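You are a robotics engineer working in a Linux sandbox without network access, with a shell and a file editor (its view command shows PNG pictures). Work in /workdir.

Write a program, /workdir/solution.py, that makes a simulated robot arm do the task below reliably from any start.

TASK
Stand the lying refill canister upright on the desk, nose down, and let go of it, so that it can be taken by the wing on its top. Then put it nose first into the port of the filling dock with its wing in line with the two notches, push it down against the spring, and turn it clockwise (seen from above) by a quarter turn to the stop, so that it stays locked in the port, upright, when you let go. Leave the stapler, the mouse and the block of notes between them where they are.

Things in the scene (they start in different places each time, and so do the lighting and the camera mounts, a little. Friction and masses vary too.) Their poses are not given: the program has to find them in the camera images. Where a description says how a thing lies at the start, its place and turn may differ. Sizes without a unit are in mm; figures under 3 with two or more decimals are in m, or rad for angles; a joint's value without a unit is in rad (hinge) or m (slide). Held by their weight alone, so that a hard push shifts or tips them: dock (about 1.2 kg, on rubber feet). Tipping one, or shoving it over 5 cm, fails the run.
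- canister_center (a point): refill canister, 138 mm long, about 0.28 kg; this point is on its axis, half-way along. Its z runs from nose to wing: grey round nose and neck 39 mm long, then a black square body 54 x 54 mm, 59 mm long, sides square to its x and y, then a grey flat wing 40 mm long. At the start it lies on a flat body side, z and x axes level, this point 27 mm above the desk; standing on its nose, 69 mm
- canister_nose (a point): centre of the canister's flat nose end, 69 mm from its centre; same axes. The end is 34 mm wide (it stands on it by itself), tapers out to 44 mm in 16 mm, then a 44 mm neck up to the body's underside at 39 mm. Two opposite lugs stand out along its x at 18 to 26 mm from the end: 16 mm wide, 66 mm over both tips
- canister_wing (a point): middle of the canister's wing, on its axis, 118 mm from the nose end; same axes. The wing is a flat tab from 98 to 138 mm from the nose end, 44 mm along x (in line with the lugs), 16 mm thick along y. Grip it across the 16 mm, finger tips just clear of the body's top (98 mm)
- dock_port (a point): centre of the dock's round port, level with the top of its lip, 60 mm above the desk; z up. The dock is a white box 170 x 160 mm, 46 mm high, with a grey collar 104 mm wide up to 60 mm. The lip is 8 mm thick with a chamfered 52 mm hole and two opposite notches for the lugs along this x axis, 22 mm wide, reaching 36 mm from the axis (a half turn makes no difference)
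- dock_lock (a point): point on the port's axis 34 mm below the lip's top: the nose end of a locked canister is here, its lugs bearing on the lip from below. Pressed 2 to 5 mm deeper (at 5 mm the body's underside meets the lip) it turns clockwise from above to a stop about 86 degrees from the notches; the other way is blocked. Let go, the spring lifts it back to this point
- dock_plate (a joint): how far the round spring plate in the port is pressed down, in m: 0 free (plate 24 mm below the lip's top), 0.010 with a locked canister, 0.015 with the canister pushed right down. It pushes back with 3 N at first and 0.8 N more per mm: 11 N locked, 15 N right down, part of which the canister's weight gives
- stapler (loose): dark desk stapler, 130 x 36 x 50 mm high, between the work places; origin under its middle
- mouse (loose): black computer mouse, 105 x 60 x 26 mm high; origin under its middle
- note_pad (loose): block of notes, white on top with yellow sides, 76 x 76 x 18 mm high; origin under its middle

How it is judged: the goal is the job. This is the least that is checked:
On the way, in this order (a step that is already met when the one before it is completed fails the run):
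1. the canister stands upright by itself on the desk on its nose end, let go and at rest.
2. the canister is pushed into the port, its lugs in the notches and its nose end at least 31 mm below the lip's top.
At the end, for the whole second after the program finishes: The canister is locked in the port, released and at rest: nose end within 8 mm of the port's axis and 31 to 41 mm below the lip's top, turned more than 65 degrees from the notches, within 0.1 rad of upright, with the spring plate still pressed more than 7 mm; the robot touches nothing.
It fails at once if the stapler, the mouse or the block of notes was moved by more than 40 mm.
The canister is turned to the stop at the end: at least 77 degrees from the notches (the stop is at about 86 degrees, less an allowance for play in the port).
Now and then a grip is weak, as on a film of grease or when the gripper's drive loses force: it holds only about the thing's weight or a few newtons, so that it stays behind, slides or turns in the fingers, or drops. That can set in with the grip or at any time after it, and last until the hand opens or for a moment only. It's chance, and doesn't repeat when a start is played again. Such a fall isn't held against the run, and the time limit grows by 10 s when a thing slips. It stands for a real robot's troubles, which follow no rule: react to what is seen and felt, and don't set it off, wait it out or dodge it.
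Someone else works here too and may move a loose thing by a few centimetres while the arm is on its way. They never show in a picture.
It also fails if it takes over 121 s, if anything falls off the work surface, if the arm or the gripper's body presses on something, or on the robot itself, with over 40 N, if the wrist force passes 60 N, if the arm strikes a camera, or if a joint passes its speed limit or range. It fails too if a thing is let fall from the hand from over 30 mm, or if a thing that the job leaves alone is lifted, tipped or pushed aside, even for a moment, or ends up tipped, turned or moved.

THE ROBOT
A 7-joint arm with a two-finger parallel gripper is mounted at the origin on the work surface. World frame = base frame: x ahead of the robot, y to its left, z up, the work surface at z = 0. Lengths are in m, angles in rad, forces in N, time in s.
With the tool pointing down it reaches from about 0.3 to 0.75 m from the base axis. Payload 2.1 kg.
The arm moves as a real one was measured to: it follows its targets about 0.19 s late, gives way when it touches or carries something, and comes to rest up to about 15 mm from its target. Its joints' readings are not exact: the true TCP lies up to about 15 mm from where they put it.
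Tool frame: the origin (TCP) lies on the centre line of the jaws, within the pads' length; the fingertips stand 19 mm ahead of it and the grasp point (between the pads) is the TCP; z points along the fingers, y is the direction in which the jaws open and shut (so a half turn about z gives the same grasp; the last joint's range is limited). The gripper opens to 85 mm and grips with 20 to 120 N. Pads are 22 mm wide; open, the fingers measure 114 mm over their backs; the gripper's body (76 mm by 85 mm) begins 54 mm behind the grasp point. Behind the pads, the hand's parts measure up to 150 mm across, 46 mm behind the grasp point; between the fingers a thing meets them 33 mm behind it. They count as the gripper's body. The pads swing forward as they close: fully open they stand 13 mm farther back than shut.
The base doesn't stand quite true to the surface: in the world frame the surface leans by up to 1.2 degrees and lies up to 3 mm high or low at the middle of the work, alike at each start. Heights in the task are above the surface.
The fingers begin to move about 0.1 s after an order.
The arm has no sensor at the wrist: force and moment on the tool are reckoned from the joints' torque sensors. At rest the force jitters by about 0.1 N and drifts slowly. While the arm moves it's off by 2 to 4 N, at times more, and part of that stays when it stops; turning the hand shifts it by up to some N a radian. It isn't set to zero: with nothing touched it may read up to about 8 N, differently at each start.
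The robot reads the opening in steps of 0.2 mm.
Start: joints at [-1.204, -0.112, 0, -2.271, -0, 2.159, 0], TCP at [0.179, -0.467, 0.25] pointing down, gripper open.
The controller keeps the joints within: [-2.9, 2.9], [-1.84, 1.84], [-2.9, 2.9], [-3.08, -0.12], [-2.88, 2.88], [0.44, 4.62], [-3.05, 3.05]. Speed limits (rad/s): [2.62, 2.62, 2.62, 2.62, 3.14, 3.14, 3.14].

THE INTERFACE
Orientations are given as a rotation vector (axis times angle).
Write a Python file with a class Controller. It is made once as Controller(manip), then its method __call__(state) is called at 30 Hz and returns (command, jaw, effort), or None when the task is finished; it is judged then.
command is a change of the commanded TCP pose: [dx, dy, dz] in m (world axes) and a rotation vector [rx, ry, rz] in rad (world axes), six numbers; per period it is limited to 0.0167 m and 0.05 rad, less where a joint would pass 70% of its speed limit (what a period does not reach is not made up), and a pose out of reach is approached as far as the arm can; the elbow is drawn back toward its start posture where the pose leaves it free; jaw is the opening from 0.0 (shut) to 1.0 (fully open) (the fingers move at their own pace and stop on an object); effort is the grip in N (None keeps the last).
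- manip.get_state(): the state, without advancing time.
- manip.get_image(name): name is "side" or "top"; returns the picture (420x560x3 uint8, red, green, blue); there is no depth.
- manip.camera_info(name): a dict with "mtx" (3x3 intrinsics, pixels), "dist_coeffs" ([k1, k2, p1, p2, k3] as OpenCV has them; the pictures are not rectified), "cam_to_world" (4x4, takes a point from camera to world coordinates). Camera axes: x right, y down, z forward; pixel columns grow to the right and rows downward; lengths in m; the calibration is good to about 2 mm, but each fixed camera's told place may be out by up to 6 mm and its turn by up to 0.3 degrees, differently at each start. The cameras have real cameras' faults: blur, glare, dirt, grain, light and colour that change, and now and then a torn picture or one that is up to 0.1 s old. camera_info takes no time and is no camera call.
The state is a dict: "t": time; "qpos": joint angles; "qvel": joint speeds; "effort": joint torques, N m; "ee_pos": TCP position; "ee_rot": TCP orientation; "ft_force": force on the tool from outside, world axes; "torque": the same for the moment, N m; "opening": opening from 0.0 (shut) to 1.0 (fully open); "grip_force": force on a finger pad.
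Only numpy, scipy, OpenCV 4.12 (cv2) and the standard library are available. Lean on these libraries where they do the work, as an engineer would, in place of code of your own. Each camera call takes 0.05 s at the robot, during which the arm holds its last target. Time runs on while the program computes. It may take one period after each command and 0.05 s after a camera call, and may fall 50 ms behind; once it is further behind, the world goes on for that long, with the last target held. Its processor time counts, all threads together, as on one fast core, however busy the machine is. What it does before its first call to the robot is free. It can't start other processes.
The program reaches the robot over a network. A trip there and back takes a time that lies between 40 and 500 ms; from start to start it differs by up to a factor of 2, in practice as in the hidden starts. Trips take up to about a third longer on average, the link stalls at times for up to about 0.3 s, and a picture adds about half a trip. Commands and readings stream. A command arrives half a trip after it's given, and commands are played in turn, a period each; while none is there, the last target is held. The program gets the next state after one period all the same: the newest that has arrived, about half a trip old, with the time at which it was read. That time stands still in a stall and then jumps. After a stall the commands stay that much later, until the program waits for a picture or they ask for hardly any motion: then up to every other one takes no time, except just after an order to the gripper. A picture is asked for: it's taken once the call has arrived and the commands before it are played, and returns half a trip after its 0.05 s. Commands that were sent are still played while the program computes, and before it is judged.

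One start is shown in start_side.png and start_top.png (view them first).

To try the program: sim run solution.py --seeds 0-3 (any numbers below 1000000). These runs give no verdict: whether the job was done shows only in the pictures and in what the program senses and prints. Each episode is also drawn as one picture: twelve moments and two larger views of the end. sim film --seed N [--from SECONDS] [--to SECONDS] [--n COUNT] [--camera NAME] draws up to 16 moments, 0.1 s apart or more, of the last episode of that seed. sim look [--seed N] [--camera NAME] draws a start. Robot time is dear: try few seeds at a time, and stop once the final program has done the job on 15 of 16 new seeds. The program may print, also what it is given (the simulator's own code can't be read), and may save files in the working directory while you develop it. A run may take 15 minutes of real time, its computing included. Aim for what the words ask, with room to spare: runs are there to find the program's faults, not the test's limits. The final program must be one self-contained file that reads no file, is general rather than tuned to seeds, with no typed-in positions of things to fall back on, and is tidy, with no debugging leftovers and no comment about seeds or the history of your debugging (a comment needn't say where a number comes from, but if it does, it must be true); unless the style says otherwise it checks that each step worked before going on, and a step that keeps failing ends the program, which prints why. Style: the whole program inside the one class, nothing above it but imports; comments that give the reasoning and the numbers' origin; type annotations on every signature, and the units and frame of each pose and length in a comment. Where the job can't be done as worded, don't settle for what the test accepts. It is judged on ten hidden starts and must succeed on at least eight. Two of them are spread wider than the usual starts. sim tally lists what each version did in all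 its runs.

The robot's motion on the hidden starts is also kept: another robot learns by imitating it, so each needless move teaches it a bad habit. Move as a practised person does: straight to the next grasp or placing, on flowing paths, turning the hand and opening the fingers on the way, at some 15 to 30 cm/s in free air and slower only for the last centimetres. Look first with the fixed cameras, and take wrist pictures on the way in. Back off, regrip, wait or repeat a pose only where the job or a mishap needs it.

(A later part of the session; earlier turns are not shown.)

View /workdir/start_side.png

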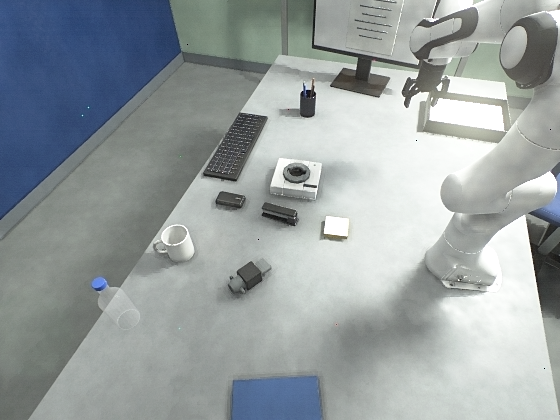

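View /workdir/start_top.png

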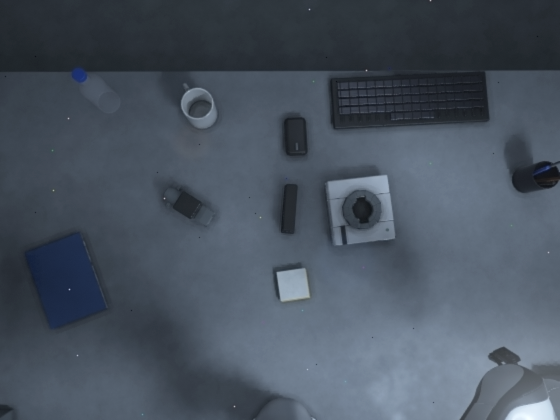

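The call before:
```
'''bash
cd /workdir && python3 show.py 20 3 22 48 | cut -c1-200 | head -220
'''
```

```text
delay 18
22.02 take_wing/grip/hold    z124 err [-1.3 -2.8  2.7 -0.9  0.7 -0.6] trim [ 3.8  2.4 -0.4 -0.5 -0.6 -0.3] F [-2.  -6.7 -0.1] Tz-0.22 gap48.1 g0 
22.07 take_wing/grip/hold    z124 err [-0.7 -2.4  2.7 -0.9  0.5 -0.6] trim [ 3.8  2.4 -0.4 -0.5 -0.6 -0.3] F [-1.9 -6.7  0.1] Tz-0.21 gap48.1 g0 
22.18 take_wing/grip/hold    z124 err [ 0.4 -1.8  2.6 -0.8  0.3 -0.5] trim [ 3.8  2.4 -0.4 -0.5 -0.6 -0.3] F [-2.1 -6.6  0.5] Tz-0.21 gap46.6 g0 
22.37 take_wing/grip/hold    z124 err [ 1.  -1.4  2.2 -0.8  0.1 -0.5] trim [ 3.8  2.4 -0.4 -0.5 -0.6 -0.3] F [-2.4 -6.2  0.5] Tz-0.22 gap18.7 g0 
22.46 carry/lift             z124 err [ 1.6 -1.2  2.3 -0.8 -0.  -0.4] trim [ 3.5  2.2 -0.  -0.4 -0.5 -0.3] F [-1.8 -7.  -1.5] Tz-0.18 gap14.8 g78 
22.56 carry/lift             z126 err [ 1.8 -1.3 -0.3 -0.9 -0.1 -0.4] trim [ 2.7  1.7  0.9 -0.3 -0.4 -0.2] F [-2.3 -6.6  1.6] Tz-0.18 gap14.8 g78 
22.66 carry/lift             z137 err [  1.8  -1.  -11.4  -0.9  -0.1  -0.4] trim [ 2.1  1.3  1.6 -0.3 -0.3 -0.2] F [-2.5 -6.7  2.2] Tz-0.17 gap14.8 g79 
22.77 carry/lift             z158 err [  1.6   0.9 -32.   -1.   -0.1  -0.4] trim [ 1.6  1.   2.2 -0.2 -0.3 -0.1] F [-2.6 -7.1  2.7] Tz-0.16 gap14.8 g79 
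22.87 carry/lift             z180 err [  0.7  10.3 -54.3  -1.   -0.2  -0.2] trim [ 1.3  0.8  2.7 -0.2 -0.2 -0.1] F [-2.6 -7.2  2.8] Tz-0.13 gap14.8 g79 
22.95 carry/lift             z197 err [ -1.3  30.7 -71.1  -1.   -0.2   0.7] trim [ 1.   0.6  3.  -0.1 -0.2 -0.1] F [-2.7 -7.   3.1] Tz-0.13 gap14.8 g79 
23.06 carry/lift             z208 err [ -3.8  57.3 -81.9  -1.1  -0.2   1.7] trim [ 0.8  0.5  3.3 -0.1 -0.1 -0.1] F [-2.6 -7.   2.2] Tz-0.12 gap14.8 g79 
23.16 carry/lift             z215 err [ -6.3  86.5 -89.1  -1.1  -0.3   2.6] trim [ 0.6  0.4  3.5 -0.1 -0.1 -0. ] F [-1.4 -6.7 -2.2] Tz-0.12 gap14.8 g78 
23.21 carry/lift             z220 err [ -8.7 116.7 -94.1  -1.1  -0.4   3.5] trim [ 0.5  0.3  3.7 -0.1 -0.1 -0. ] F [-1.7 -6.7 -3.1] Tz-0.14 gap14.8 g78 
23.31 carry/lift             z225 err [ -9.2 147.4 -93.6  -0.9  -0.6   4.3] trim [ 0.4  0.2  3.8 -0.  -0.1 -0. ] F [-1.3 -6.5 -4.9] Tz-0.12 gap14.8 g78 
23.43 carry/lift             z228 err [ -9.1 174.8 -78.7  -0.9  -0.5   5.1] trim [ 0.3  0.2  3.9 -0.  -0.  -0. ] F [-0.3 -5.6 -5.1] Tz-0.00 gap14.8 g78 
23.52 carry/lift             z231 err [ -9.1 198.3 -63.6  -1.   -0.6   5.7] trim [ 0.2  0.1  4.  -0.  -0.  -0. ] F [ 0.3 -5.5 -4. ] Tz0.08 gap14.8 g78 
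23.58 carry/lift             z233 err [ -8.8 218.7 -51.3  -1.   -0.7   6.2] trim [ 0.2  0.1  4.  -0.  -0.  -0. ] F [ 0.1 -5.4 -2.6] Tz0.07 gap14.8 g78 
23.58 carry/lift             z235 err [-11.8 249.7 -53.5  -1.   -0.7   7.2] trim [ 0.1  0.1  4.1 -0.  -0.  -0. ] F [ 0.1 -5.4 -2.6] Tz0.07 gap14.8 g78 
23.77 carry/lift             z238 err [ -2.8 229.7 -25.   -1.   -1.2   6.4] trim [ 0.1  0.1  4.1 -0.  -0.  -0. ] F [ 1.4 -3.2 -2.4] Tz0.16 gap14.8 g78 
23.93 carry/lift             z240 err [  0.9 206.4 -18.1  -1.2  -1.1   5.8] trim [ 0.1  0.1  4.1 -0.  -0.  -0. ] F [ 0.1 -5.7 -2.6] Tz0.04 gap14.8 g78 
24.06 carry/lift             z241 err [ -0.5 205.  -17.6  -1.2  -1.    5.9] trim [ 0.1  0.   4.2 -0.  -0.  -0. ] F [ 0.3 -7.2 -2.3] Tz0.02 gap14.8 g78 
24.16 carry/lift             z243 err [ -4.5 222.6 -18.7  -1.2  -1.    6.6] trim [ 0.   0.   4.2 -0.  -0.  -0. ] F [ 0.1 -6.2 -2.5] Tz0.11 gap14.8 g78 
24.27 carry/lift             z245 err [ -6.9 233.5 -19.1  -1.1  -0.9   7.2] trim [ 0.   0.   4.2 -0.  -0.  -0. ] F [ 2.4 -3.9 -2.5] Tz0.37 gap14.8 g78 
24.37 carry/lift             z246 err [ -7.  235.5 -18.   -1.   -0.8   7.6] trim [ 0.   0.   4.2 -0.  -0.  -0. ] F [ 0.4 -4.2 -2.3] Tz0.11 gap14.8 g78 
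24.47 carry/lift             z245 err [ -6.1 230.  -14.1  -0.9  -0.8   8.1] trim [ 0.   0.   4.2 -0.  -0.  -0. ] F [-0.3 -3.2 -2.6] Tz0.01 gap14.8 g78 
24.49 carry/lift             z234 err [ -7.  239.   -2.1  -0.8  -0.8   8.6] trim [ 0.   0.   4.2 -0.  -0.  -0. ] F [ 0.2 -4.1 -2.4] Tz0.07 gap14.8 g78 
24.59 carry/lift             z215 err [ -5.1 206.2  19.9  -0.7  -0.8   7.5] trim [ 0.   0.   4.2 -0.  -0.  -0. ] F [-0.6 -4.2 -1.9] Tz-0.01 gap14.8 g78 
24.73 carry/lift             z203 err [ -5.  160.7  32.9  -0.5  -0.8   6. ] trim [ 0.   0.   4.2 -0.  -0.  -0. ] F [ 0.7 -5.8 -1.7] Tz0.18 gap14.8 g78 
24.82 carry/lift             z201 err [ -5.8 135.6  36.8  -0.5  -0.9   5.2] trim [ 0.   0.   4.2 -0.  -0.  -0. ] F [-0.5 -3.9 -2. ] Tz0.03 gap14.8 g78 
24.88 look_at_held/look/hold z201 err [ -6.4 116.1  38.8  -0.4  -1.    4.5] trim [ 0.   0.   4.2 -0.  -0.  -0. ] F [-1.3 -3.9 -2.2] Tz-0.02 gap14.8 g78 
24.98 look_at_held/look/hold z201 err [-6.6 86.8 42.6 -0.5 -1.1  3.5] trim [ 0.   0.   4.2 -0.  -0.  -0. ] F [-0.5 -5.5 -3. ] Tz0.10 gap14.8 g78 
25.06 insert                 z197 err [-3.1 65.  49.  -0.1 -2.7  2.6] trim [ 3.3  0.3  7.1  0.7 -1.7 -0.1] F [-0.8 -5.1 -2.6] Tz0.07 gap14.8 g78 
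26.18 insert                 z197 err [-0.6 -0.8 -0.  -0.   0.1 -0.1] trim [ 3.4  0.5  7.1  0.7 -1.7 -0.1] F [ 0.9 -6.2 -1.9] Tz0.30 gap14.8 g78 d-16.6 o6.1 a0.0
26.30 insert                 z196 err [-1.5 -0.9  0.6 -0.3  0.7 -0. ] trim [ 3.4  0.7  7.1  0.7 -1.7 -0.1] F [ 1.  -6.2 -1.9] Tz0.33 gap14.8 g78 d-16.6 o6.0 a0.0
26.40 insert                 z193 err [-2.  -1.   3.7 -0.5  1.4  0. ] trim [ 3.4  0.7  7.1  0.7 -1.7 -0.1] F [ 1.  -6.2 -1.8] Tz0.32 gap14.8 g78 d-16.6 o5.9 a-0.0
26.44 insert                 z189 err [-2.1 -1.   8.2 -0.6  1.5  0. ] trim [ 3.4  0.7  7.1  0.7 -1.7 -0.1] F [ 1.  -6.2 -1.8] Tz0.32 gap14.8 g78 d-16.5 o5.9 a-0.0
26.48 insert                 z184 err [-2.2 -1.  13.  -0.6  1.5  0. ] trim [ 3.4  0.7  7.1  0.7 -1.7 -0.1] F [ 1.1 -6.2 -1.9] Tz0.33 gap14.8 g78 d-16.6 o5.9 a-0.0
26.57 insert                 z179 err [-2.2 -1.  17.6 -0.6  1.5  0. ] trim [ 3.4  0.7  7.1  0.7 -1.7 -0.1] F [ 1.  -6.2 -1.8] Tz0.32 gap14.8 g78 d-16.6 o5.9 a-0.0
26.80 insert                 z175 err [-0.8 -0.6 21.7 -0.5  1.2  0. ] trim [ 3.2  0.7  7.1  0.7 -1.6 -0.1] F [ 0.7 -6.3 -1.9] Tz0.31 gap14.8 g78 d-16.7 o3.9 a0.0
26.90 insert                 z173 err [ 1.6 -0.7 24.4 -0.4  0.6 -0.2] trim [ 2.7  0.8  7.1  0.7 -1.6 -0. ] F [ 0.4 -6.5 -1.2] Tz0.26 gap14.8 g78 d-17.2 o1.2 a0.2
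26.96 insert                 z172 err [ 2.7 -0.8 25.  -0.3  0.3 -0.2] trim [ 2.   1.   7.1  0.7 -1.6  0. ] F [-0.2 -6.3 -1.5] Tz0.17 gap14.8 g78 d-17.1 o2.2 a0.2
27.09 insert/push            z171 err [ 2.8 -1.1 24.5 -0.2 -0.1 -0.3] trim [ 1.5  1.2  7.1  0.8 -1.6  0.1] F [ 0.3 -6.2 -1. ] Tz0.24 gap14.8 g78 d-15.2 o3.0 a0.3
27.19 insert/push            z167 err [ 2.1 -0.8 25.4 -0.1 -0.2 -0.3] trim [ 1.3  1.3  7.1  0.8 -1.6  0.1] F [ 0.3 -5.8 -1.1] Tz0.23 gap14.8 g78 d-12.2 o2.5 a0.3
27.29 insert/push            z164 err [ 1.4 -0.4 24.8 -0.1 -0.2 -0.3] trim [ 1.4  1.3  7.1  0.8 -1.5  0.1] F [ 0.1 -5.8 -0.7] Tz0.21 gap14.8 g78 d-7.9 o1.8 a0.3
27.39 insert/push            z160 err [ 0.8 -0.1 23.7 -0.1 -0.2 -0.3] trim [ 1.6  1.1  7.1  0.8 -1.5  0.2] F [ 0.4 -5.1 -0.4] Tz0.21 gap14.8 g78 d-3.4 o1.1 a0.3
27.50 insert/push            z156 err [ 0.3  0.1 23.4 -0.  -0.1 -0.3] trim [ 1.8  0.9  7.1  0.8 -1.5  0.2] F [ 0.8 -5.7 -0.9] Tz0.27 gap14.8 g78 d0.7 o0.4 a0.3
27.60 insert/push            z153 err [-0.1  0.2 25.2  0.  -0.  -0.2] trim [ 1.8  0.8  7.1  0.8 -1.5  0.2] F [ 1.2 -5.3 -1. ] Tz0.32 gap14.8 g78 d2.7 o0.4 a0.2
27.70 insert/push            z149 err [-0.4  0.3 27.9  0.1 -0.1 -0.2] trim [ 1.8  0.8  7.1  0.8 -1.5  0.2] F [ 1.3 -5.  -0.7] Tz0.32 gap14.8 g78 d3.7 o0.5 a0.2
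27.80 insert/push            z145 err [-0.6  0.4 29.8  0.1 -0.1 -0.1] trim [ 1.7  0.9  7.1  0.8 -1.5  0.2] F [ 0.9 -4.1 -0.8] Tz0.23 gap14.8 g78 d5.5 o0.7 a0.1
27.90 insert/push            z141 err [-0.9  0.5 30.6  0.1 -0.1 -0.1] trim [ 1.8  0.8  7.1  0.7 -1.5  0.2] F [ 1.  -3.9 -0.8] Tz0.25 gap14.8 g78 d8.5 o0.9 a0.1
27.99 insert/push            z138 err [-0.9  0.6 31.1  0.1 -0.1 -0.1] trim [ 1.9  0.8  7.1  0.7 -1.5  0.2] F [ 0.6 -4.3 -1.3] Tz0.21 gap14.8 g78 d11.8 o1.0 a0.1
28.07 insert/push            z134 err [-0.8  0.6 31.5  0.1 -0.1 -0. ] trim [ 2.   0.7  7.1  0.7 -1.4  0.2] F [ 1.  -4.5 -0.7] Tz0.24 gap14.8 g78 d15.1 o0.9 a0.0
28.18 insert/push            z130 err [-0.7  0.4 31.2  0.1 -0.1 -0. ] trim [ 2.1  0.6  7.1  0.7 -1.4  0.2] F [ 1.5 -4.4 -0.5] Tz0.30 gap14.8 g78 d18.9 o0.7 a0.0
28.26 insert/push            z127 err [-0.6  0.3 31.9  0.1 -0.1 -0. ] trim [ 2.1  0.5  7.1  0.7 -1.4  0.2] F [ 2.3 -4.   0. ] Tz0.37 gap14.8 g78 d21.6 o0.5 a0.0
28.36 insert/push            z123 err [-0.4  0.2 32.3  0.1 -0.1 -0. ] trim [ 2.1  0.5  7.1  0.7 -1.5  0.2] F [ 2.6 -4.3  3.6] Tz0.46 gap14.8 g78 d24.6 o0.3 a0.0
28.50 insert/push            z121 err [-0.4  0.3 33.8  0.1 -0.1 -0. ] trim [ 2.1  0.5  7.1  0.7 -1.5  0.2] F [ 1.7 -3.7  5.2] Tz0.43 gap14.8 g79 d26.0 o0.3 a0.0
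28.55 insert/push            z118 err [-0.4  0.3 36.4  0.1 -0.1 -0. ] trim [ 2.1  0.5  7.1  0.7 -1.5  0.2] F [ 1.6 -3.5  5.5] Tz0.40 gap14.8 g79 d26.3 o0.4 a0.0
28.65 insert/push            z115 err [-0.5  0.2 38.2  0.1 -0.2 -0. ] trim [ 2.1  0.5  7.1  0.7 -1.5  0.2] F [ 1.2 -3.4  6. ] Tz0.38 gap14.8 g79 d27.5 o0.4 a0.0
28.79 insert/push            z112 err [-0.5  0.3 38.5  0.2 -0.3 -0. ] trim [ 2.1  0.5  7.1  0.7 -1.5  0.2] F [ 0.2 -3.1  8.3] Tz0.34 gap14.8 g79 d30.2 o0.5 a0.0
28.88 insert/push            z109 err [-0.4  0.3 40.1  0.2 -0.3 -0. ] trim [ 2.1  0.5  7.1  0.7 -1.5  0.2] F [ 0.2 -3.   9.4] Tz0.36 gap14.8 g79 d31.7 o0.6 a0.0
28.95 insert/push            z106 err [-0.2  0.2 41.9  0.2 -0.3 -0. ] trim [ 2.1  0.5  7.1  0.7 -1.5  0.2] F [-0.2 -2.6 10.5] Tz0.33 gap14.8 g79 d32.8 o0.8 a0.0
29.06 insert/push            z103 err [-0.1  0.2 43.4  0.2 -0.4 -0.1] trim [ 2.1  0.5  7.1  0.7 -1.5  0.2] F [-0.7 -2.5 11.7] Tz0.29 gap14.8 g80 d34.3 o1.1 a0.0
29.16 insert/push            z100 err [ 0.   0.2 45.2  0.2 -0.5 -0.1] trim [ 2.1  0.5  7.1  0.7 -1.5  0.2] F [-1.  -2.1 12.5] Tz0.28 gap14.8 g80 d35.5 o1.4 a0.1
29.26 insert/push            z96 err [ 0.2  0.2 47.2  0.2 -0.5 -0.1] trim [ 2.1  0.5  7.1  0.7 -1.5  0.2] F [-1.4 -2.6 13.1] Tz0.27 gap14.8 g80 d36.7 o1.7 a0.1
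29.37 insert/push            z93 err [ 0.3  0.1 48.9  0.2 -0.6 -0.1] trim [ 2.1  0.5  7.1  0.7 -1.5  0.2] F [-2.2 -2.6 14.5] Tz0.21 gap14.8 g80 d38.1 o1.9 a0.1
29.38 insert/push            z90 err [ 0.3  0.1 51.8  0.2 -0.6 -0.1] trim [ 2.1  0.5  7.1  0.7 -1.5  0.2] F [-2.  -2.7 14.8] Tz0.25 gap14.8 g80 d38.2 o1.9 a0.1
29.59 insert/push            z89 err [ 0.7  0.1 52.3  0.2 -0.7 -0.1] trim [ 2.1  0.5  7.1  0.7 -1.5  0.2] F [-3.6 -2.3 18.9] Tz0.17 gap14.8 g81 d39.4 o2.6 a0.1
29.62 turn                   z89 err [ 0.7  0.1 52.3  0.2 -0.7 -0.1] trim [ 2.   0.5  7.1  0.7 -1.4  0.2] F [-3.8 -2.4 19.7] Tz0.17 gap14.8 g81 d39.4 o2.6 a0.1
29.72 turn                   z89 err [ 0.8  0.  52.2  0.2 -0.8  0.5] trim [ 1.7  0.5  7.1  0.6 -1.1  0.2] F [-4.3 -2.1 21.7] Tz0.15 gap14.8 g81 d39.4 o2.8 a0.1
29.82 turn                   z89 err [ 0.9  0.  52.2  0.2 -0.9  2.4] trim [ 1.6  0.5  7.1  0.6 -1.   0.2] F [-4.7 -2.1 23.4] Tz0.18 gap14.8 g82 d39.5 o3.0 a0.1
29.93 turn                   z89 err [ 1.  -0.  52.1  0.3 -0.9  5.4] trim [ 1.4  0.5  7.1  0.5 -0.9  0.2] F [-5.8 -1.8 26.1] Tz0.18 gap14.8 g82 d39.6 o3.1 a0.1
30.01 turn                   z89 err [ 1.  -0.  52.1  0.3 -1.   9.6] trim [ 1.3  0.5  7.1  0.5 -0.8  0.2] F [-6.4 -1.6 28. ] Tz0.16 gap14.8 g82 d39.6 o3.2 a0.1
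30.09 turn                   z89 err [ 1.  -0.1 52.   0.3 -1.1 14.7] trim [ 1.2  0.5  7.1  0.5 -0.7  0.2] F [-7.3 -1.5 29.8] Tz0.16 gap14.8 g83 d39.7 o3.3 a0.1
30.13 turn                   z89 err [ 1.1 -0.1 52.   0.3 -1.2 20.6] trim [ 1.2  0.5  7.1  0.5 -0.6  0.2] F [-5.7  0.6 29.9] Tz0.05 gap14.8 g83 d39.7 o3.3 a0.1
30.30 turn                   z89 err [ 1.4 -0.  51.9  0.3 -1.3 27.2] trim [ 1.   0.5  7.1  0.4 -0.5  0.2] F [-9.  -1.1 32.5] Tz0.13 gap14.8 g83 d39.7 o3.9 a0.1
30.43 turn                   z89 err [ 1.4 -0.1 52.   0.3 -1.4 34.1] trim [ 0.8  0.5  7.1  0.4 -0.4  0.2] F [-8.8 -1.  31.9] Tz0.26 gap14.8 g83 d39.7 o3.9 a0.3
30.53 turn                   z89 err [ 1.4 -0.3 52.   0.3 -1.5 40.3] trim [ 0.6  0.5  7.1  0.4 -0.2  0.2] F [-6.7 -2.9 28.3] Tz0.51 gap14.8 g82 d39.7 o4.0 a1.5
30.63 turn                   z89 err [ 1.4 -0.4 52.   0.3 -1.5 45.2] trim [ 0.4  0.6  7.1  0.3 -0.1  0.2] F [-8.6 -2.4 29.6] Tz0.49 gap14.8 g83 d39.7 o3.9 a3.9
30.73 turn                   z89 err [ 1.4 -0.5 52.   0.3 -1.6 49.1] trim [0.2 0.6 7.1 0.3 0.  0.2] F [-11.4  -0.8  31.2] Tz0.43 gap14.8 g83 d39.7 o3.9 a7.1
30.82 turn                   z89 err [ 1.3 -0.6 52.   0.3 -1.6 51.3] trim [0.1 0.7 7.1 0.3 0.1 0.2] F [-12.7  -0.9  32.7] Tz0.48 gap14.8 g83 d39.7 o3.9 a11.7
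30.93 turn                   z89 err [ 1.3 -0.6 52.   0.2 -1.5 51.9] trim [-0.   0.8  7.1  0.3  0.2  0.2] F [-10.7  -1.3  31. ] Tz0.54 gap14.8 g83 d39.7 o3.8 a17.3
31.02 turn                   z89 err [ 1.3 -0.5 52.   0.1 -1.5 51.5] trim [-0.2  0.8  7.1  0.3  0.3  0.2] F [-7.8 -1.  27.2] Tz0.41 gap14.8 g82 d39.7 o3.8 a23.1
31.12 turn                   z89 err [ 1.1 -0.9 51.9  0.1 -1.3 49.1] trim [-0.3  0.9  7.1  0.3  0.4  0.2] F [-5.9  0.4 25.4] Tz0.37 gap14.8 g82 d39.8 o3.6 a30.0
31.23 turn                   z89 err [ 1.2 -0.6 51.8 -0.  -1.2 45. ] trim [-0.5  0.9  7.1  0.3  0.5  0.2] F [-6.8 -0.4 26.4] Tz0.56 gap14.8 g82 d39.8 o3.6 a37.5
31.31 turn                   z89 err [ 1.2 -0.4 51.7 -0.1 -1.2 41.3] trim [-0.7  0.9  7.1  0.4  0.6  0.2] F [-4.3 -1.4 27.4] Tz0.57 gap14.8 g82 d40.0 o3.6 a43.5
31.41 turn                   z89 err [ 1.3 -0.8 51.7 -0.2 -1.1 35.3] trim [-0.9  1.   7.1  0.4  0.7  0.2] F [-2.  -1.5 26.3] Tz0.75 gap14.8 g82 d39.9 o3.7 a50.6
31.52 turn                   z89 err [ 1.3 -0.8 51.8 -0.2 -1.  28.2] trim [-1.   1.1  7.1  0.4  0.8  0.2] F [-1.  -0.7 27.5] Tz0.69 gap14.8 g82 d39.9 o3.7 a58.0
31.62 turn                   z89 err [ 1.4 -0.6 51.8 -0.2 -1.  22.7] trim [-1.2  1.1  7.1  0.4  0.9  0.2] F [-0.5 -0.5 27.2] Tz0.61 gap14.8 g82 d39.9 o3.8 a64.3
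31.63 turn                   z89 err [ 1.4 -0.6 51.8 -0.2 -1.  22.6] trim [-1.4  1.1  7.1  0.4  0.9  0.2] F [-0.3 -0.7 27.2] Tz0.62 gap14.8 g82 d39.9 o3.8 a65.3
31.73 turn                   z89 err [ 1.4 -0.8 51.9 -0.2 -0.9 18. ] trim [-1.5  1.2  7.1  0.4  1.   0.2] F [-0.8 -1.1 27.6] Tz0.61 gap14.8 g82 d39.8 o3.8 a70.8
31.93 turn                   z89 err [ 1.4 -0.9 52.  -0.2 -0.9 11. ] trim [-1.7  1.4  7.1  0.4  1.1  0.2] F [-2.6 -0.2 28.8] Tz0.62 gap14.8 g82 d39.7 o3.9 a78.6
31.98 turn                   z89 err [ 1.1 -1.  51.9 -0.2 -0.8 10.4] trim [-1.8  1.5  7.1  0.5  1.2  0.2] F [-3.  -0.8 30.7] Tz0.74 gap14.8 g83 d39.7 o3.6 a80.1
32.08 turn                   z89 err [ 0.7 -1.1 51.8 -0.1 -0.7  9.6] trim [-1.8  1.6  7.1  0.5  1.3  0.2] F [-2.7 -0.8 32.4] Tz0.73 gap14.8 g83 d39.8 o3.1 a81.8
32.17 turn                   z89 err [ 0.5 -1.2 51.8 -0.1 -0.7  9.7] trim [-1.8  1.8  7.1  0.5  1.3  0.2] F [-3.  -1.4 32.2] Tz0.78 gap14.8 g83 d39.9 o2.7 a82.6
32.27 turn                   z89 err [ 0.2 -1.2 51.8 -0.1 -0.6  9.7] trim [-1.8  2.   7.1  0.5  1.4  0.2] F [-2.8 -1.2 32. ] Tz0.73 gap14.8 g83 d39.9 o2.3 a83.4
32.43 turn                   z89 err [-0.2 -1.2 51.8 -0.  -0.5  9.1] trim [-1.6  2.1  7.1  0.5  1.4  0.2] F [-2.7 -0.3 31.3] Tz0.68 gap14.8 g83 d39.9 o1.7 a84.9
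< truncated lines 98-129 >
...1.4  0.9  0.4 -0.9 -0.1] trim [-0.1  0.3  0.9  0.1  0.2  0. ] F [ 7.1 -1.7 -1.2] Tz-0.07 gap60.0 g0 d34.0 o1.7 a78.7
36.46 recover/hold           z215 err [ 7.4  1.4  0.9  0.4 -0.9 -0.1] trim [-0.1  0.3  0.9  0.1  0.2  0. ] F [ 7.  -1.6 -1.2] Tz-0.01 gap60.0 g0 d34.0 o1.7 a78.7
36.62 recover/hold           z215 err [ 7.2  1.2  0.8  0.4 -0.8 -0.1] trim [-0.1  0.3  0.9  0.1  0.2  0. ] F [ 7.2 -1.5 -1. ] Tz-0.05 gap60.0 g0 d34.0 o1.7 a78.7
36.72 recover/hold           z215 err [ 7.2  1.   0.8  0.4 -0.8 -0.1] trim [-0.1  0.3  0.9  0.1  0.2  0. ] F [ 7.1 -1.4 -0.8] Tz-0.07 gap60.0 g0 d34.0 o1.7 a78.7
36.75 recover/look/hold      z216 err [0. 0. 0. 0. 0. 0.] trim [-7.3 -0.7  0.  -0.3  1.   0.1] F [ 7.1 -1.5 -1. ] Tz-0.07 gap60.0 g0 d39.7 o0.6 a89.8
36.83 recover/look/hold      z216 err [-0. -0.  0.  0. -0. -0.] trim [-7.3 -0.7  0.  -0.3  1.   0.1] F [ 7.  -1.4 -0.9] Tz-0.07 gap60.0 g0 d39.7 o0.6 a89.8
36.92 take_wing/move         z216 err [ 0. -0.  0. -0. -0. -0.] trim [-6.7 -0.6  0.1 -0.3  0.9  0.1] F [ 7.  -1.4 -0.9] Tz-0.07 gap60.0 g0 d34.0 o1.7 a77.8
37.80 take_wing/move         z216 err [0.5 0.5 0.1 0.  0.  0. ] trim [-5.2 -0.5  0.  -0.2  0.7  0.1] F [ 7.  -1.2 -0.9] Tz-0.08 gap85.0 g0 d34.0 o1.7 a77.8
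37.89 take_wing/move         z215 err [ 1.8  0.3  1.5  0.2 -0.2 -2.2] trim [-4.  -0.4  0.  -0.2  0.6  0.1] F [ 6.9 -1.2 -1. ] Tz-0.07 gap85.0 g0 d34.0 o1.7 a77.8
38.07 take_wing/move         z207 err [ 4.4 -0.5  9.   0.5 -0.6 -6. ] trim [-3.1 -0.3  0.  -0.1  0.4  0. ] F [ 6.9 -1.2 -1. ] Tz-0.07 gap85.0 g0 d34.0 o1.7 a77.8
38.12 take_wing/move         z194 err [ 5.9 -1.  22.5  0.6 -0.8 -8.2] trim [-2.5 -0.2  0.  -0.1  0.3  0. ] F [ 7.  -1.2 -1. ] Tz-0.06 gap85.0 g0 d34.0 o1.7 a77.8
38.16 take_wing/move         z187 err [ 6.  -1.  29.1  0.7 -0.9 -8.7] trim [-1.9 -0.2  0.  -0.1  0.3  0. ] F [ 6.9 -1.2 -1. ] Tz-0.08 gap85.0 g0 d34.0 o1.7 a77.8
38.26 take_wing/move         z186 err [ 6.1 -1.  30.1  0.7 -0.9 -8.7] trim [-1.5 -0.1  0.  -0.1  0.2  0. ] F [ 6.9 -1.1 -1. ] Tz-0.10 gap85.0 g0 d34.0 o1.7 a77.8
38.33 take_wing/reach        z186 err [ 6.1 -1.  30.1  0.7 -0.9 -8.7] trim [-2.  -0.2  0.  -0.1  0.3  0. ] F [ 6.9 -1.1 -1. ] Tz-0.10 gap85.0 g0 d34.0 o1.7 a77.8
38.42 take_wing/reach        z185 err [ 6.1 -0.9 30.8  0.7 -0.9 -8.5] trim [-3.2 -0.5 -0.  -0.1  0.4  0.1] F [ 6.7 -1.2 -1.2] Tz-0.08 gap85.0 g0 d34.0 o1.7 a77.8
38.58 take_wing/reach        z182 err [ 4.5  0.2 31.7  0.5 -0.6 -5.5] trim [-3.5 -0.6 -0.1 -0.2  0.5  0.1] F [ 7.  -1.2  0.9] Tz-0.03 gap85.0 g0 d34.0 o1.7 a77.8
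38.66 take_wing/reach        z176 err [ 1.3  1.8 32.9  0.5  0.  -3.5] trim [-3.5 -0.6 -0.1 -0.2  0.5  0.1] F [ 6.8 -1.7  1.2] Tz0.05 gap85.0 g0 d34.0 o1.7 a77.8
38.66 take_wing/reach        z167 err [ 1.2  1.9 41.9  0.5  0.  -3.5] trim [-3.5 -0.6 -0.1 -0.2  0.5  0.1] F [ 6.8 -1.7  1.2] Tz0.05 gap85.0 g0 d34.0 o1.7 a77.8
38.81 take_wing/reach        z157 err [-1.8  3.4 37.7  0.6  0.7 -1.6] trim [-2.9 -1.3 -0.1 -0.3  0.3  0.2] F [ 5.1 -0.6  0.2] Tz-0.01 gap85.0 g0 d34.0 o1.7 a77.8
38.91 take_wing/reach        z150 err [-2.3  3.6 39.2  0.7  0.9 -1.1] trim [-1.9 -2.  -0.5 -0.4 -0.   0.4] F [ 4.4  0.2 -0.2] Tz-0.10 gap81.6 g0 d34.0 o1.7 a77.8
39.09 take_wing/reach        z145 err [-2.8  3.  41.1  0.7  1.1 -0.8] trim [-1.5 -2.4 -0.6 -0.5 -0.2  0.6] F [ 4.3 -0.8  0.5] Tz0.03 gap56.3 g0 d34.0 o1.7 a77.8
39.17 take_wing/reach        z144 err [-2.8  2.7 42.3  0.6  1.1 -0.8] trim [-1.3 -2.7 -0.9 -0.6 -0.4  0.7] F [ 4.4 -1.   0.4] Tz0.05 gap48.1 g0 d34.0 o1.7 a77.8
39.28 take_wing/reach        z144 err [-2.8  2.4 41.7  0.6  1.1 -0.8] trim [-1.1 -2.8 -1.3 -0.6 -0.5  0.7] F [ 4.3 -1.4  0.8] Tz0.05 gap48.1 g0 d34.0 o1.7 a77.8
39.38 take_wing/reach        z144 err [-2.8  2.2 38.   0.5  0.9 -0.8] trim [-1.2 -2.8 -1.5 -0.6 -0.5  0.7] F [ 4.  -1.9  0.5] Tz0.13 gap48.1 g0 d34.0 o1.7 a77.8
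39.43 take_wing/reach        z144 err [-2.8  2.1 34.8  0.5  0.9 -0.8] trim [-1.2 -2.7 -1.6 -0.6 -0.4  0.7] F [ 4.  -1.8 -0.2] Tz0.15 gap48.1 g0 d34.0 o1.7 a77.8
39.53 take_wing/reach        z144 err [-2.8  1.8 26.1  0.4  0.7 -0.8] trim [-1.2 -2.7 -2.  -0.6 -0.4  0.7] F [ 2.2 -1.9  1.5] Tz0.19 gap48.1 g0 d34.0 o1.7 a77.8
39.69 take_wing/reach        z144 err [-2.1  0.9 10.7  0.2  0.5 -0.5] trim [-1.1 -2.7 -2.4 -0.6 -0.4  0.7] F [2.1 0.1 0.3] Tz-0.04 gap48.1 g0 d34.0 o1.7 a77.8
39.74 take_wing/grip/hold    z144 err [-2.   0.6  6.7  0.2  0.5 -0.4] trim [-1.  -2.8 -2.5 -0.6 -0.4  0.7] F [2.6 0.9 0.2] Tz-0.15 gap48.1 g0 d34.0 o1.7 a77.8
39.74 take_wing/grip/hold    z144 err [-2.   0.6  6.7  0.2  0.5 -0.4] trim [-1.  -2.8 -2.5 -0.6 -0.4  0.7] F [2.6 0.9 0.2] Tz-0.15 gap48.1 g0 d34.0 o1.7 a77.8
39.84 take_wing/grip/hold    z144 err [-1.8  0.2  1.4  0.1  0.4 -0.3] trim [-1.  -2.8 -2.5 -0.6 -0.4  0.7] F [3.  1.1 1.3] Tz-0.14 gap48.1 g0 d34.0 o1.7 a77.8
40.02 take_wing/grip/hold    z144 err [-1.2 -0.2 -0.4  0.1  0.3 -0.2] trim [-1.  -2.8 -2.5 -0.6 -0.4  0.7] F [2.9 1.4 2. ] Tz-0.17 gap48.1 g0 d34.0 o1.7 a77.8
40.12 take_wing/grip/hold    z144 err [-1.1 -0.1 -0.4  0.1  0.3 -0.2] trim [-1.  -2.8 -2.5 -0.6 -0.4  0.7] F [2.9 1.5 1.6] Tz-0.21 gap48.1 g0 d34.0 o1.7 a77.8
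40.22 take_wing/grip/hold    z144 err [-1.   0.  -0.4  0.1  0.3 -0.2] trim [-1.  -2.8 -2.5 -0.6 -0.4  0.7] F [3.2 1.3 1.5] Tz-0.19 gap48.1 g0 d34.0 o1.7 a77.8
40.36 take_wing/grip/hold    z144 err [-0.9  0.2 -0.4  0.1  0.3 -0.1] trim [-1.  -2.8 -2.5 -0.6 -0.4  0.7] F [3.4 1.2 1.3] Tz-0.18 gap39.8 g0 d34.0 o1.7 a77.8
40.45 take_wing/grip/hold    z144 err [-0.9  0.3 -0.4  0.1  0.3 -0.1] trim [-1.  -2.8 -2.5 -0.6 -0.4  0.7] F [3.5 1.2 1.6] Tz-0.18 gap26.0 g0 d34.0 o1.7 a77.8
40.55 take_wing/grip/hold    z144 err [-0.2  0.4 -0.1  0.   0.2 -0. ] trim [-1.  -2.8 -2.5 -0.6 -0.4  0.7] F [2.6 0.7 3.2] Tz-0.13 gap15.1 g78 d34.0 o1.7 a77.8
40.58 insert/push            z143 err [-0.2  0.4  1.2  0.   0.2 -0. ] trim [-1.  -2.8 -2.5 -0.6 -0.4  0.7] F [3.  1.2 4.1] Tz-0.15 gap15.1 g78 d34.0 o1.6 a77.8
40.67 insert/push            z139 err [-0.2  0.4  5.2  0.   0.2  0. ] trim [-1.  -2.8 -2.5 -0.6 -0.4  0.7] F [2.7 1.5 3.9] Tz-0.16 gap15.1 g78 d34.0 o1.6 a77.8
40.83 insert/push            z135 err [-0.2  0.4  9.2  0.   0.2  0. ] trim [-1.  -2.8 -2.5 -0.6 -0.4  0.7] F [2.8 1.6 4.1] Tz-0.15 gap15.1 g78 d34.0 o1.6 a77.8
40.91 insert/push            z131 err [-0.2  0.4 13.2  0.   0.2  0. ] trim [-1.  -2.8 -2.5 -0.6 -0.4  0.7] F [2.8 1.6 4.2] Tz-0.15 gap15.1 g78 d34.0 o1.6 a77.8
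41.01 insert/push            z127 err [-0.2  0.4 17.2  0.   0.2 -0. ] trim [-1.  -2.8 -2.5 -0.6 -0.4  0.7] F [2.7 1.6 4.2] Tz-0.16 gap15.1 g78 d34.0 o1.6 a77.8
41.12 insert/push            z123 err [-0.2  0.4 21.2  0.   0.2 -0. ] trim [-1.  -2.8 -2.5 -0.6 -0.4  0.7] F [2.6 1.6 4.3] Tz-0.16 gap15.1 g78 d34.0 o1.6 a77.8
41.22 insert/push            z119 err [-0.2  0.4 25.2  0.   0.2 -0. ] trim [-1.  -2.8 -2.5 -0.6 -0.4  0.7] F [2.5 1.6 4.4] Tz-0.15 gap15.1 g78 d34.0 o1.6 a77.8
41.32 insert/push            z115 err [-0.2  0.3 29.1  0.   0.2 -0. ] trim [-1.  -2.8 -2.5 -0.6 -0.4  0.7] F [1.8 1.8 7.3] Tz-0.13 gap15.1 g79 d34.1 o1.6 a77.8
41.43 insert/push            z111 err [-0.2  0.2 33.   0.   0.1 -0. ] trim [-1.  -2.8 -2.5 -0.6 -0.4  0.7] F [1.3 2.3 9.8] Tz-0.16 gap15.1 g79 d34.2 o1.4 a77.8
41.52 insert/push            z107 err [-0.3  0.2 36.5 -0.   0.1 -0. ] trim [-1.  -2.8 -2.5 -0.6 -0.4  0.7] F [ 1.2  2.4 10.3] Tz-0.18 gap15.1 g79 d34.8 o1.4 a77.8
41.53 insert/push            z103 err [-0.3  0.2 40.4 -0.   0.  -0. ] trim [-1.  -2.8 -2.5 -0.6 -0.4  0.7] F [ 1.2  2.4 10.5] Tz-0.17 gap15.1 g79 d34.8 o1.4 a77.8
41.63 insert/push            z99 err [-0.5  0.3 42.9 -0.  -0.  -0. ] trim [-1.  -2.8 -2.5 -0.6 -0.4  0.7] F [ 1.5  2.5 11.6] Tz-0.19 gap15.1 g79 d36.3 o1.3 a77.8
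41.81 insert/push            z95 err [-0.6  0.3 43.9 -0.1 -0.1 -0. ] trim [-1.  -2.8 -2.5 -0.6 -0.4  0.7] F [-0.   2.9 17.6] Tz-0.16 gap15.1 g80 d39.3 o1.2 a77.8
41.93 insert/push            z91 err [-0.6  0.2 47.9 -0.1 -0.2 -0. ] trim [-1.  -2.8 -2.5 -0.6 -0.4  0.7] F [-0.5  3.2 19.6] Tz-0.17 gap15.1 g80 d39.3 o1.2 a77.8
42.02 insert/push            z88 err [-0.6  0.2 50.6 -0.1 -0.2 -0. ] trim [-1.  -2.8 -2.5 -0.6 -0.4  0.7] F [-1.6  3.5 22.3] Tz-0.17 gap15.1 g81 d39.3 o1.2 a77.8
42.12 insert/push            z87 err [-0.6  0.2 51.5 -0.1 -0.2 -0. ] trim [-1.  -2.8 -2.5 -0.6 -0.4  0.7] F [-2.8  3.9 25.4] Tz-0.17 gap15.1 g81 d39.4 o1.1 a77.8
42.16 turn                   z87 err [-0.6  0.2 51.5 -0.1 -0.2 -0. ] trim [-1.  -2.8 -2.5 -0.6 -0.4  0.7] F [-3.2  4.  26.3] Tz-0.17 gap15.1 g81 d39.4 o1.1 a77.8
42.20 turn                   z87 err [-0.6  0.2 51.4 -0.1 -0.2  0.8] trim [-0.8 -2.9 -2.5 -0.6 -0.3  0.7] F [-3.7  4.1 27.7] Tz-0.17 gap15.1 g82 d39.5 o1.1 a77.8
42.30 turn                   z87 err [-0.6  0.2 51.4 -0.1 -0.2  2.8] trim [-0.7 -2.9 -2.5 -0.5 -0.3  0.7] F [-4.9  4.5 30.6] Tz-0.17 gap15.1 g82 d39.5 o1.1 a77.8
42.38 turn                   z87 err [-0.7  0.2 51.3 -0.1 -0.3  5.4] trim [-0.6 -2.9 -2.5 -0.5 -0.2  0.7] F [-5.6  4.8 32.9] Tz-0.19 gap15.1 g82 d39.6 o1.1 a77.8
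42.48 turn                   z87 err [-0.7  0.2 51.3 -0.1 -0.3  7.4] trim [-0.6 -2.9 -2.5 -0.5 -0.2  0.7] F [-6.1  5.2 35. ] Tz-0.19 gap15.1 g83 d39.6 o1.0 a77.8
42.67 turn                   z87 err [-0.6  0.1 51.2 -0.1 -0.4  8.2] trim [-0.6 -2.9 -2.5 -0.5 -0.1  0.7] F [-6.3  5.2 35.8] Tz-0.18 gap15.1 g83 d39.7 o1.0 a77.8
42.69 turn                   z87 err [-0.6  0.1 51.2 -0.1 -0.4  8.8] trim [-0.5 -2.9 -2.5 -0.5 -0.1  0.7] F [-6.3  5.3 35.8] Tz-0.21 gap15.1 g83 d39.7 o1.0 a77.8
42.79 turn                   z87 err [-0.7  0.1 51.2 -0.1 -0.4  9.6] trim [-0.5 -2.9 -2.5 -0.4 -0.   0.7] F [-6.1  5.4 35.8] Tz-0.22 gap15.1 g83 d39.7 o1.0 a77.8
42.97 turn                   z87 err [-0.4 -0.1 51.3 -0.2 -0.5  9.8] trim [-0.4 -3.  -2.5 -0.4  0.   0.7] F [-3.9  4.8 32.5] Tz-0.03 gap15.1 g82 d39.6 o1.3 a78.5
43.04 turn                   z87 err [ 0.2 -0.2 51.3 -0.2 -0.7  9.5] trim [-0.5 -2.9 -2.5 -0.4  0.1  0.7] F [-1.9  5.4 31.3] Tz-0.07 gap15.1 g82 d39.6 o2.1 a79.7
43.14 turn                   z87 err [ 1.  -0.3 51.3 -0.3 -0.8  8.5] trim [-0.8 -2.8 -2.5 -0.3  0.2  0.7] F [-1.7  2.7 33.4] Tz-0.26 gap15.1 g80 d39.6 o3.2 a81.5
43.27 turn                   z87 err [ 1.1 -0.3 51.3 -0.3 -0.8  8.1] trim [-1.1 -2.8 -2.5 -0.3  0.3  0.7] F [-2.3  3.4 33. ] Tz0.43 gap15.1 g80 d39.6 o3.2 a82.8
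43.36 turn                   z87 err [ 1.  -0.3 51.3 -0.3 -0.8  8.5] trim [-1.3 -2.8 -2.5 -0.2  0.4  0.7] F [-3.4  3.3 33.9] Tz0.50 gap15.1 g80 d39.6 o3.2 a83.3
43.46 turn                   z87 err [ 1.  -0.3 51.3 -0.3 -0.8  8.7] trim [-1.4 -2.7 -2.5 -0.2  0.5  0.7] F [-4.8  2.9 35.5] Tz0.63 gap15.1 g80 d39.6 o3.2 a83.9
43.48 turn/release           z90 err [ 1.  -0.3 48.1 -0.3 -0.8  8.4] trim [-1.4 -2.7 -2.5 -0.2  0.5  0.7] F [-5.2  2.9 35.7] Tz0.64 gap15.1 g80 d39.6 o3.2 a84.0
43.58 turn/release           z100 err [ 0.8 -0.2 38.8 -0.2 -0.6  6.3] trim [-1.4 -2.7 -2.5 -0.2  0.5  0.7] F [-7.2  3.7 37.7] Tz0.72 gap15.1 g80 d39.6 o3.2 a84.6
43.69 turn/release           z109 err [ 0.4 -0.2 29.4 -0.2 -0.5  4. ] trim [-1.4 -2.7 -2.5 -0.2  0.5  0.7] F [-7.1  3.7 37.8] Tz0.74 gap15.1 g80 d39.6 o2.9 a85.4
43.79 turn/release           z118 err [-0.1 -0.1 20.  -0.1 -0.3  1.8] trim [-1.4 -2.7 -2.5 -0.2  0.5  0.7] F [-6.9  3.9 37.5] Tz0.74 gap15.1 g81 d39.6 o2.5 a86.2
43.91 turn/release           z128 err [-0.6 -0.  10.6 -0.  -0.1 -0.6] trim [-1.4 -2.7 -2.5 -0.2  0.5  0.7] F [-6.7  4.3 37.2] Tz0.69 gap15.1 g81 d39.6 o2.0 a87.1
44.03 turn/release           z137 err [-0.9  0.   1.3  0.   0.1 -2.9] trim [-1.4 -2.7 -2.5 -0.2  0.5  0.7] F [-6.2  4.2 37.6] Tz0.97 gap15.1 g81 d39.6 o1.8 a87.9
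44.12 turn/release/hold      z143 err [-1.1  0.1 -4.9  0.1  0.2 -4.1] trim [-1.4 -2.7 -2.5 -0.2  0.5  0.7] F [-4.9  3.7 33.6] Tz0.98 gap15.1 g80 d39.6 o1.7 a88.0
44.21 turn/release/hold      z143 err [-1.1  0.1 -4.8  0.1  0.2 -4.1] trim [-1.4 -2.7 -2.5 -0.2  0.5  0.7] F [-3.3  2.9 29. ] Tz0.97 gap15.1 g80 d39.6 o1.7 a88.0
44.33 turn/release/hold      z143 err [-1.2  0.1 -4.7  0.1  0.2 -3.7] trim [-1.4 -2.7 -2.5 -0.2  0.5  0.7] F [-0.9  2.2 22.4] Tz0.59 gap15.1 g79 d39.6 o1.7 a88.0
44.42 turn/release/hold      z143 err [-1.2  0.2 -4.5  0.1  0.2 -3.2] trim [-1.4 -2.7 -2.5 -0.2  0.5  0.7] F [ 0.5  1.6 16.8] Tz0.31 gap15.1 g78 d39.6 o1.7 a88.0
44.51 turn/release/hold      z143 err [-1.3  0.2 -4.4  0.1  0.2 -2.6] trim [-1.4 -2.7 -2.5 -0.2  0.5  0.7] F [ 1.5  1.3 12.9] Tz0.12 gap15.1 g77 d39.6 o1.7 a88.0
44.61 turn/release/hold      z143 err [-1.3  0.2 -3.7  0.1  0.2 -1.8] trim [-1.4 -2.7 -2.5 -0.2  0.5  0.7] F [ 1.8  0.8 11.1] Tz-0.05 gap15.1 g78 d39.6 o1.7 a88.0
44.72 check_lock/move        z143 err [-0.7 -0.1 -0.   0.   0.1 -0.7] trim [-1.3 -2.5 -2.3 -0.2  0.5  0.7] F [ 5.2 -0.5  1.7] Tz-0.10 gap18.5 g0 d39.6 o1.7 a88.0
44.82 check_lock/move        z145 err [-0.2 -0.2 -1.   0.   0.1 -0.3] trim [-1.  -2.  -1.8 -0.1  0.4  0.5] F [ 5.4 -0.8  0.8] Tz-0.04 gap33.3 g0 d39.6 o1.7 a88.0
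44.92 check_lock/move        z151 err [-0.4 -0.1 -7.9  0.1  0.1 -0.1] trim [-0.8 -1.5 -1.4 -0.1  0.3  0.4] F [ 4.8 -0.7  1.2] Tz-0.04 gap48.1 g0 d39.6 o1.7 a88.0
45.02 check_lock/move        z164 err [ -0.7  -0.1 -21.4   0.1   0.2  -0. ] trim [-0.6 -1.2 -1.1 -0.1  0.2  0.3] F [ 4.8 -1.1  1.6] Tz0.01 gap60.0 g0 d39.6 o1.7 a88.0
45.10 check_lock/move        z181 err [ -0.7  -0.  -39.2   0.1   0.2  -0. ] trim [-0.5 -0.9 -0.9 -0.1  0.2  0.3] F [ 4.9 -1.1  1.7] Tz-0.02 gap60.0 g0 d39.6 o1.7 a88.0
45.18 check_lock/move        z198 err [ -0.7  -0.  -55.8   0.1   0.2   0. ] trim [-0.4 -0.7 -0.7 -0.1  0.1  0.2] F [ 4.9 -1.1  1.9] Tz-0.02 gap60.0 g0 d39.6 o1.7 a88.0
45.31 check_lock/move        z209 err [ -0.7  -0.  -66.5   0.1   0.2   0. ] trim [-0.3 -0.6 -0.5 -0.   0.1  0.2] F [ 4.9 -1.   2. ] Tz0.00 gap60.0 g0 d39.6 o1.7 a88.0
45.41 check_lock/move        z213 err [ -0.7  -0.  -70.7   0.1   0.2   0. ] trim [-0.2 -0.4 -0.4 -0.   0.1  0.1] F [ 5.  -1.2  2. ] Tz-0.01 gap60.0 g0 d39.6 o1.7 a88.0
45.52 check_lock/move        z213 err [ -0.1  -0.1 -70.7   0.1   0.2   0. ] trim [-0.2 -0.3 -0.3 -0.   0.1  0.1] F [ 4.3 -0.8  1.2] Tz-0.03 gap60.0 g0 d39.6 o1.7 a88.0
45.55 check_lock/look/hold   z213 err [  0.6  -0.3 -70.    0.    0.1   0. ] trim [-0.2 -0.3 -0.3 -0.   0.1  0.1] F [ 4.6 -1.2  0.4] Tz0.01 gap60.0 g0 d39.6 o1.7 a88.0
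45.65 check_lock/look/hold   z213 err [  2.8  -0.8 -64.7  -0.   -0.1   0. ] trim [-0.2 -0.3 -0.3 -0.   0.1  0.1] F [ 5.4 -1.4 -0.9] Tz0.02 gap60.0 g0 d39.6 o1.7 a88.0
45.75                        z213 err [  4.5  -1.1 -52.5   0.   -0.    0.1] trim [-0.2 -0.3 -0.3 -0.   0.1  0.1] F [ 6.4  0.1 -1. ] Tz-0.16 gap60.0 g0 d34.0 o1.0 a76.2
1.1 _find_dock ['top', 'side'] True d0.48 cpu 0.23 dcan [ 0.  -0.   0.4 -0.   0.   0. ] dhand [0. 0. 0.] dq [-10.  14.  16.  -2.  17.   5.   5.] desk [-2.9  8.9  8.6]
1.1 _find_resting ['top', 'side'] True c0.32 L0.73 c0.26 L0.69 c0.15 L0.37 c0.25 L0.70 c0.32 L0.72 c0.13 L0.39 cpu 0.19 dcan [485.8 292.9  25.5  17.6 117.8 119.8] dhand [0. 0. 0.] dq [-10.  14.  16.
```

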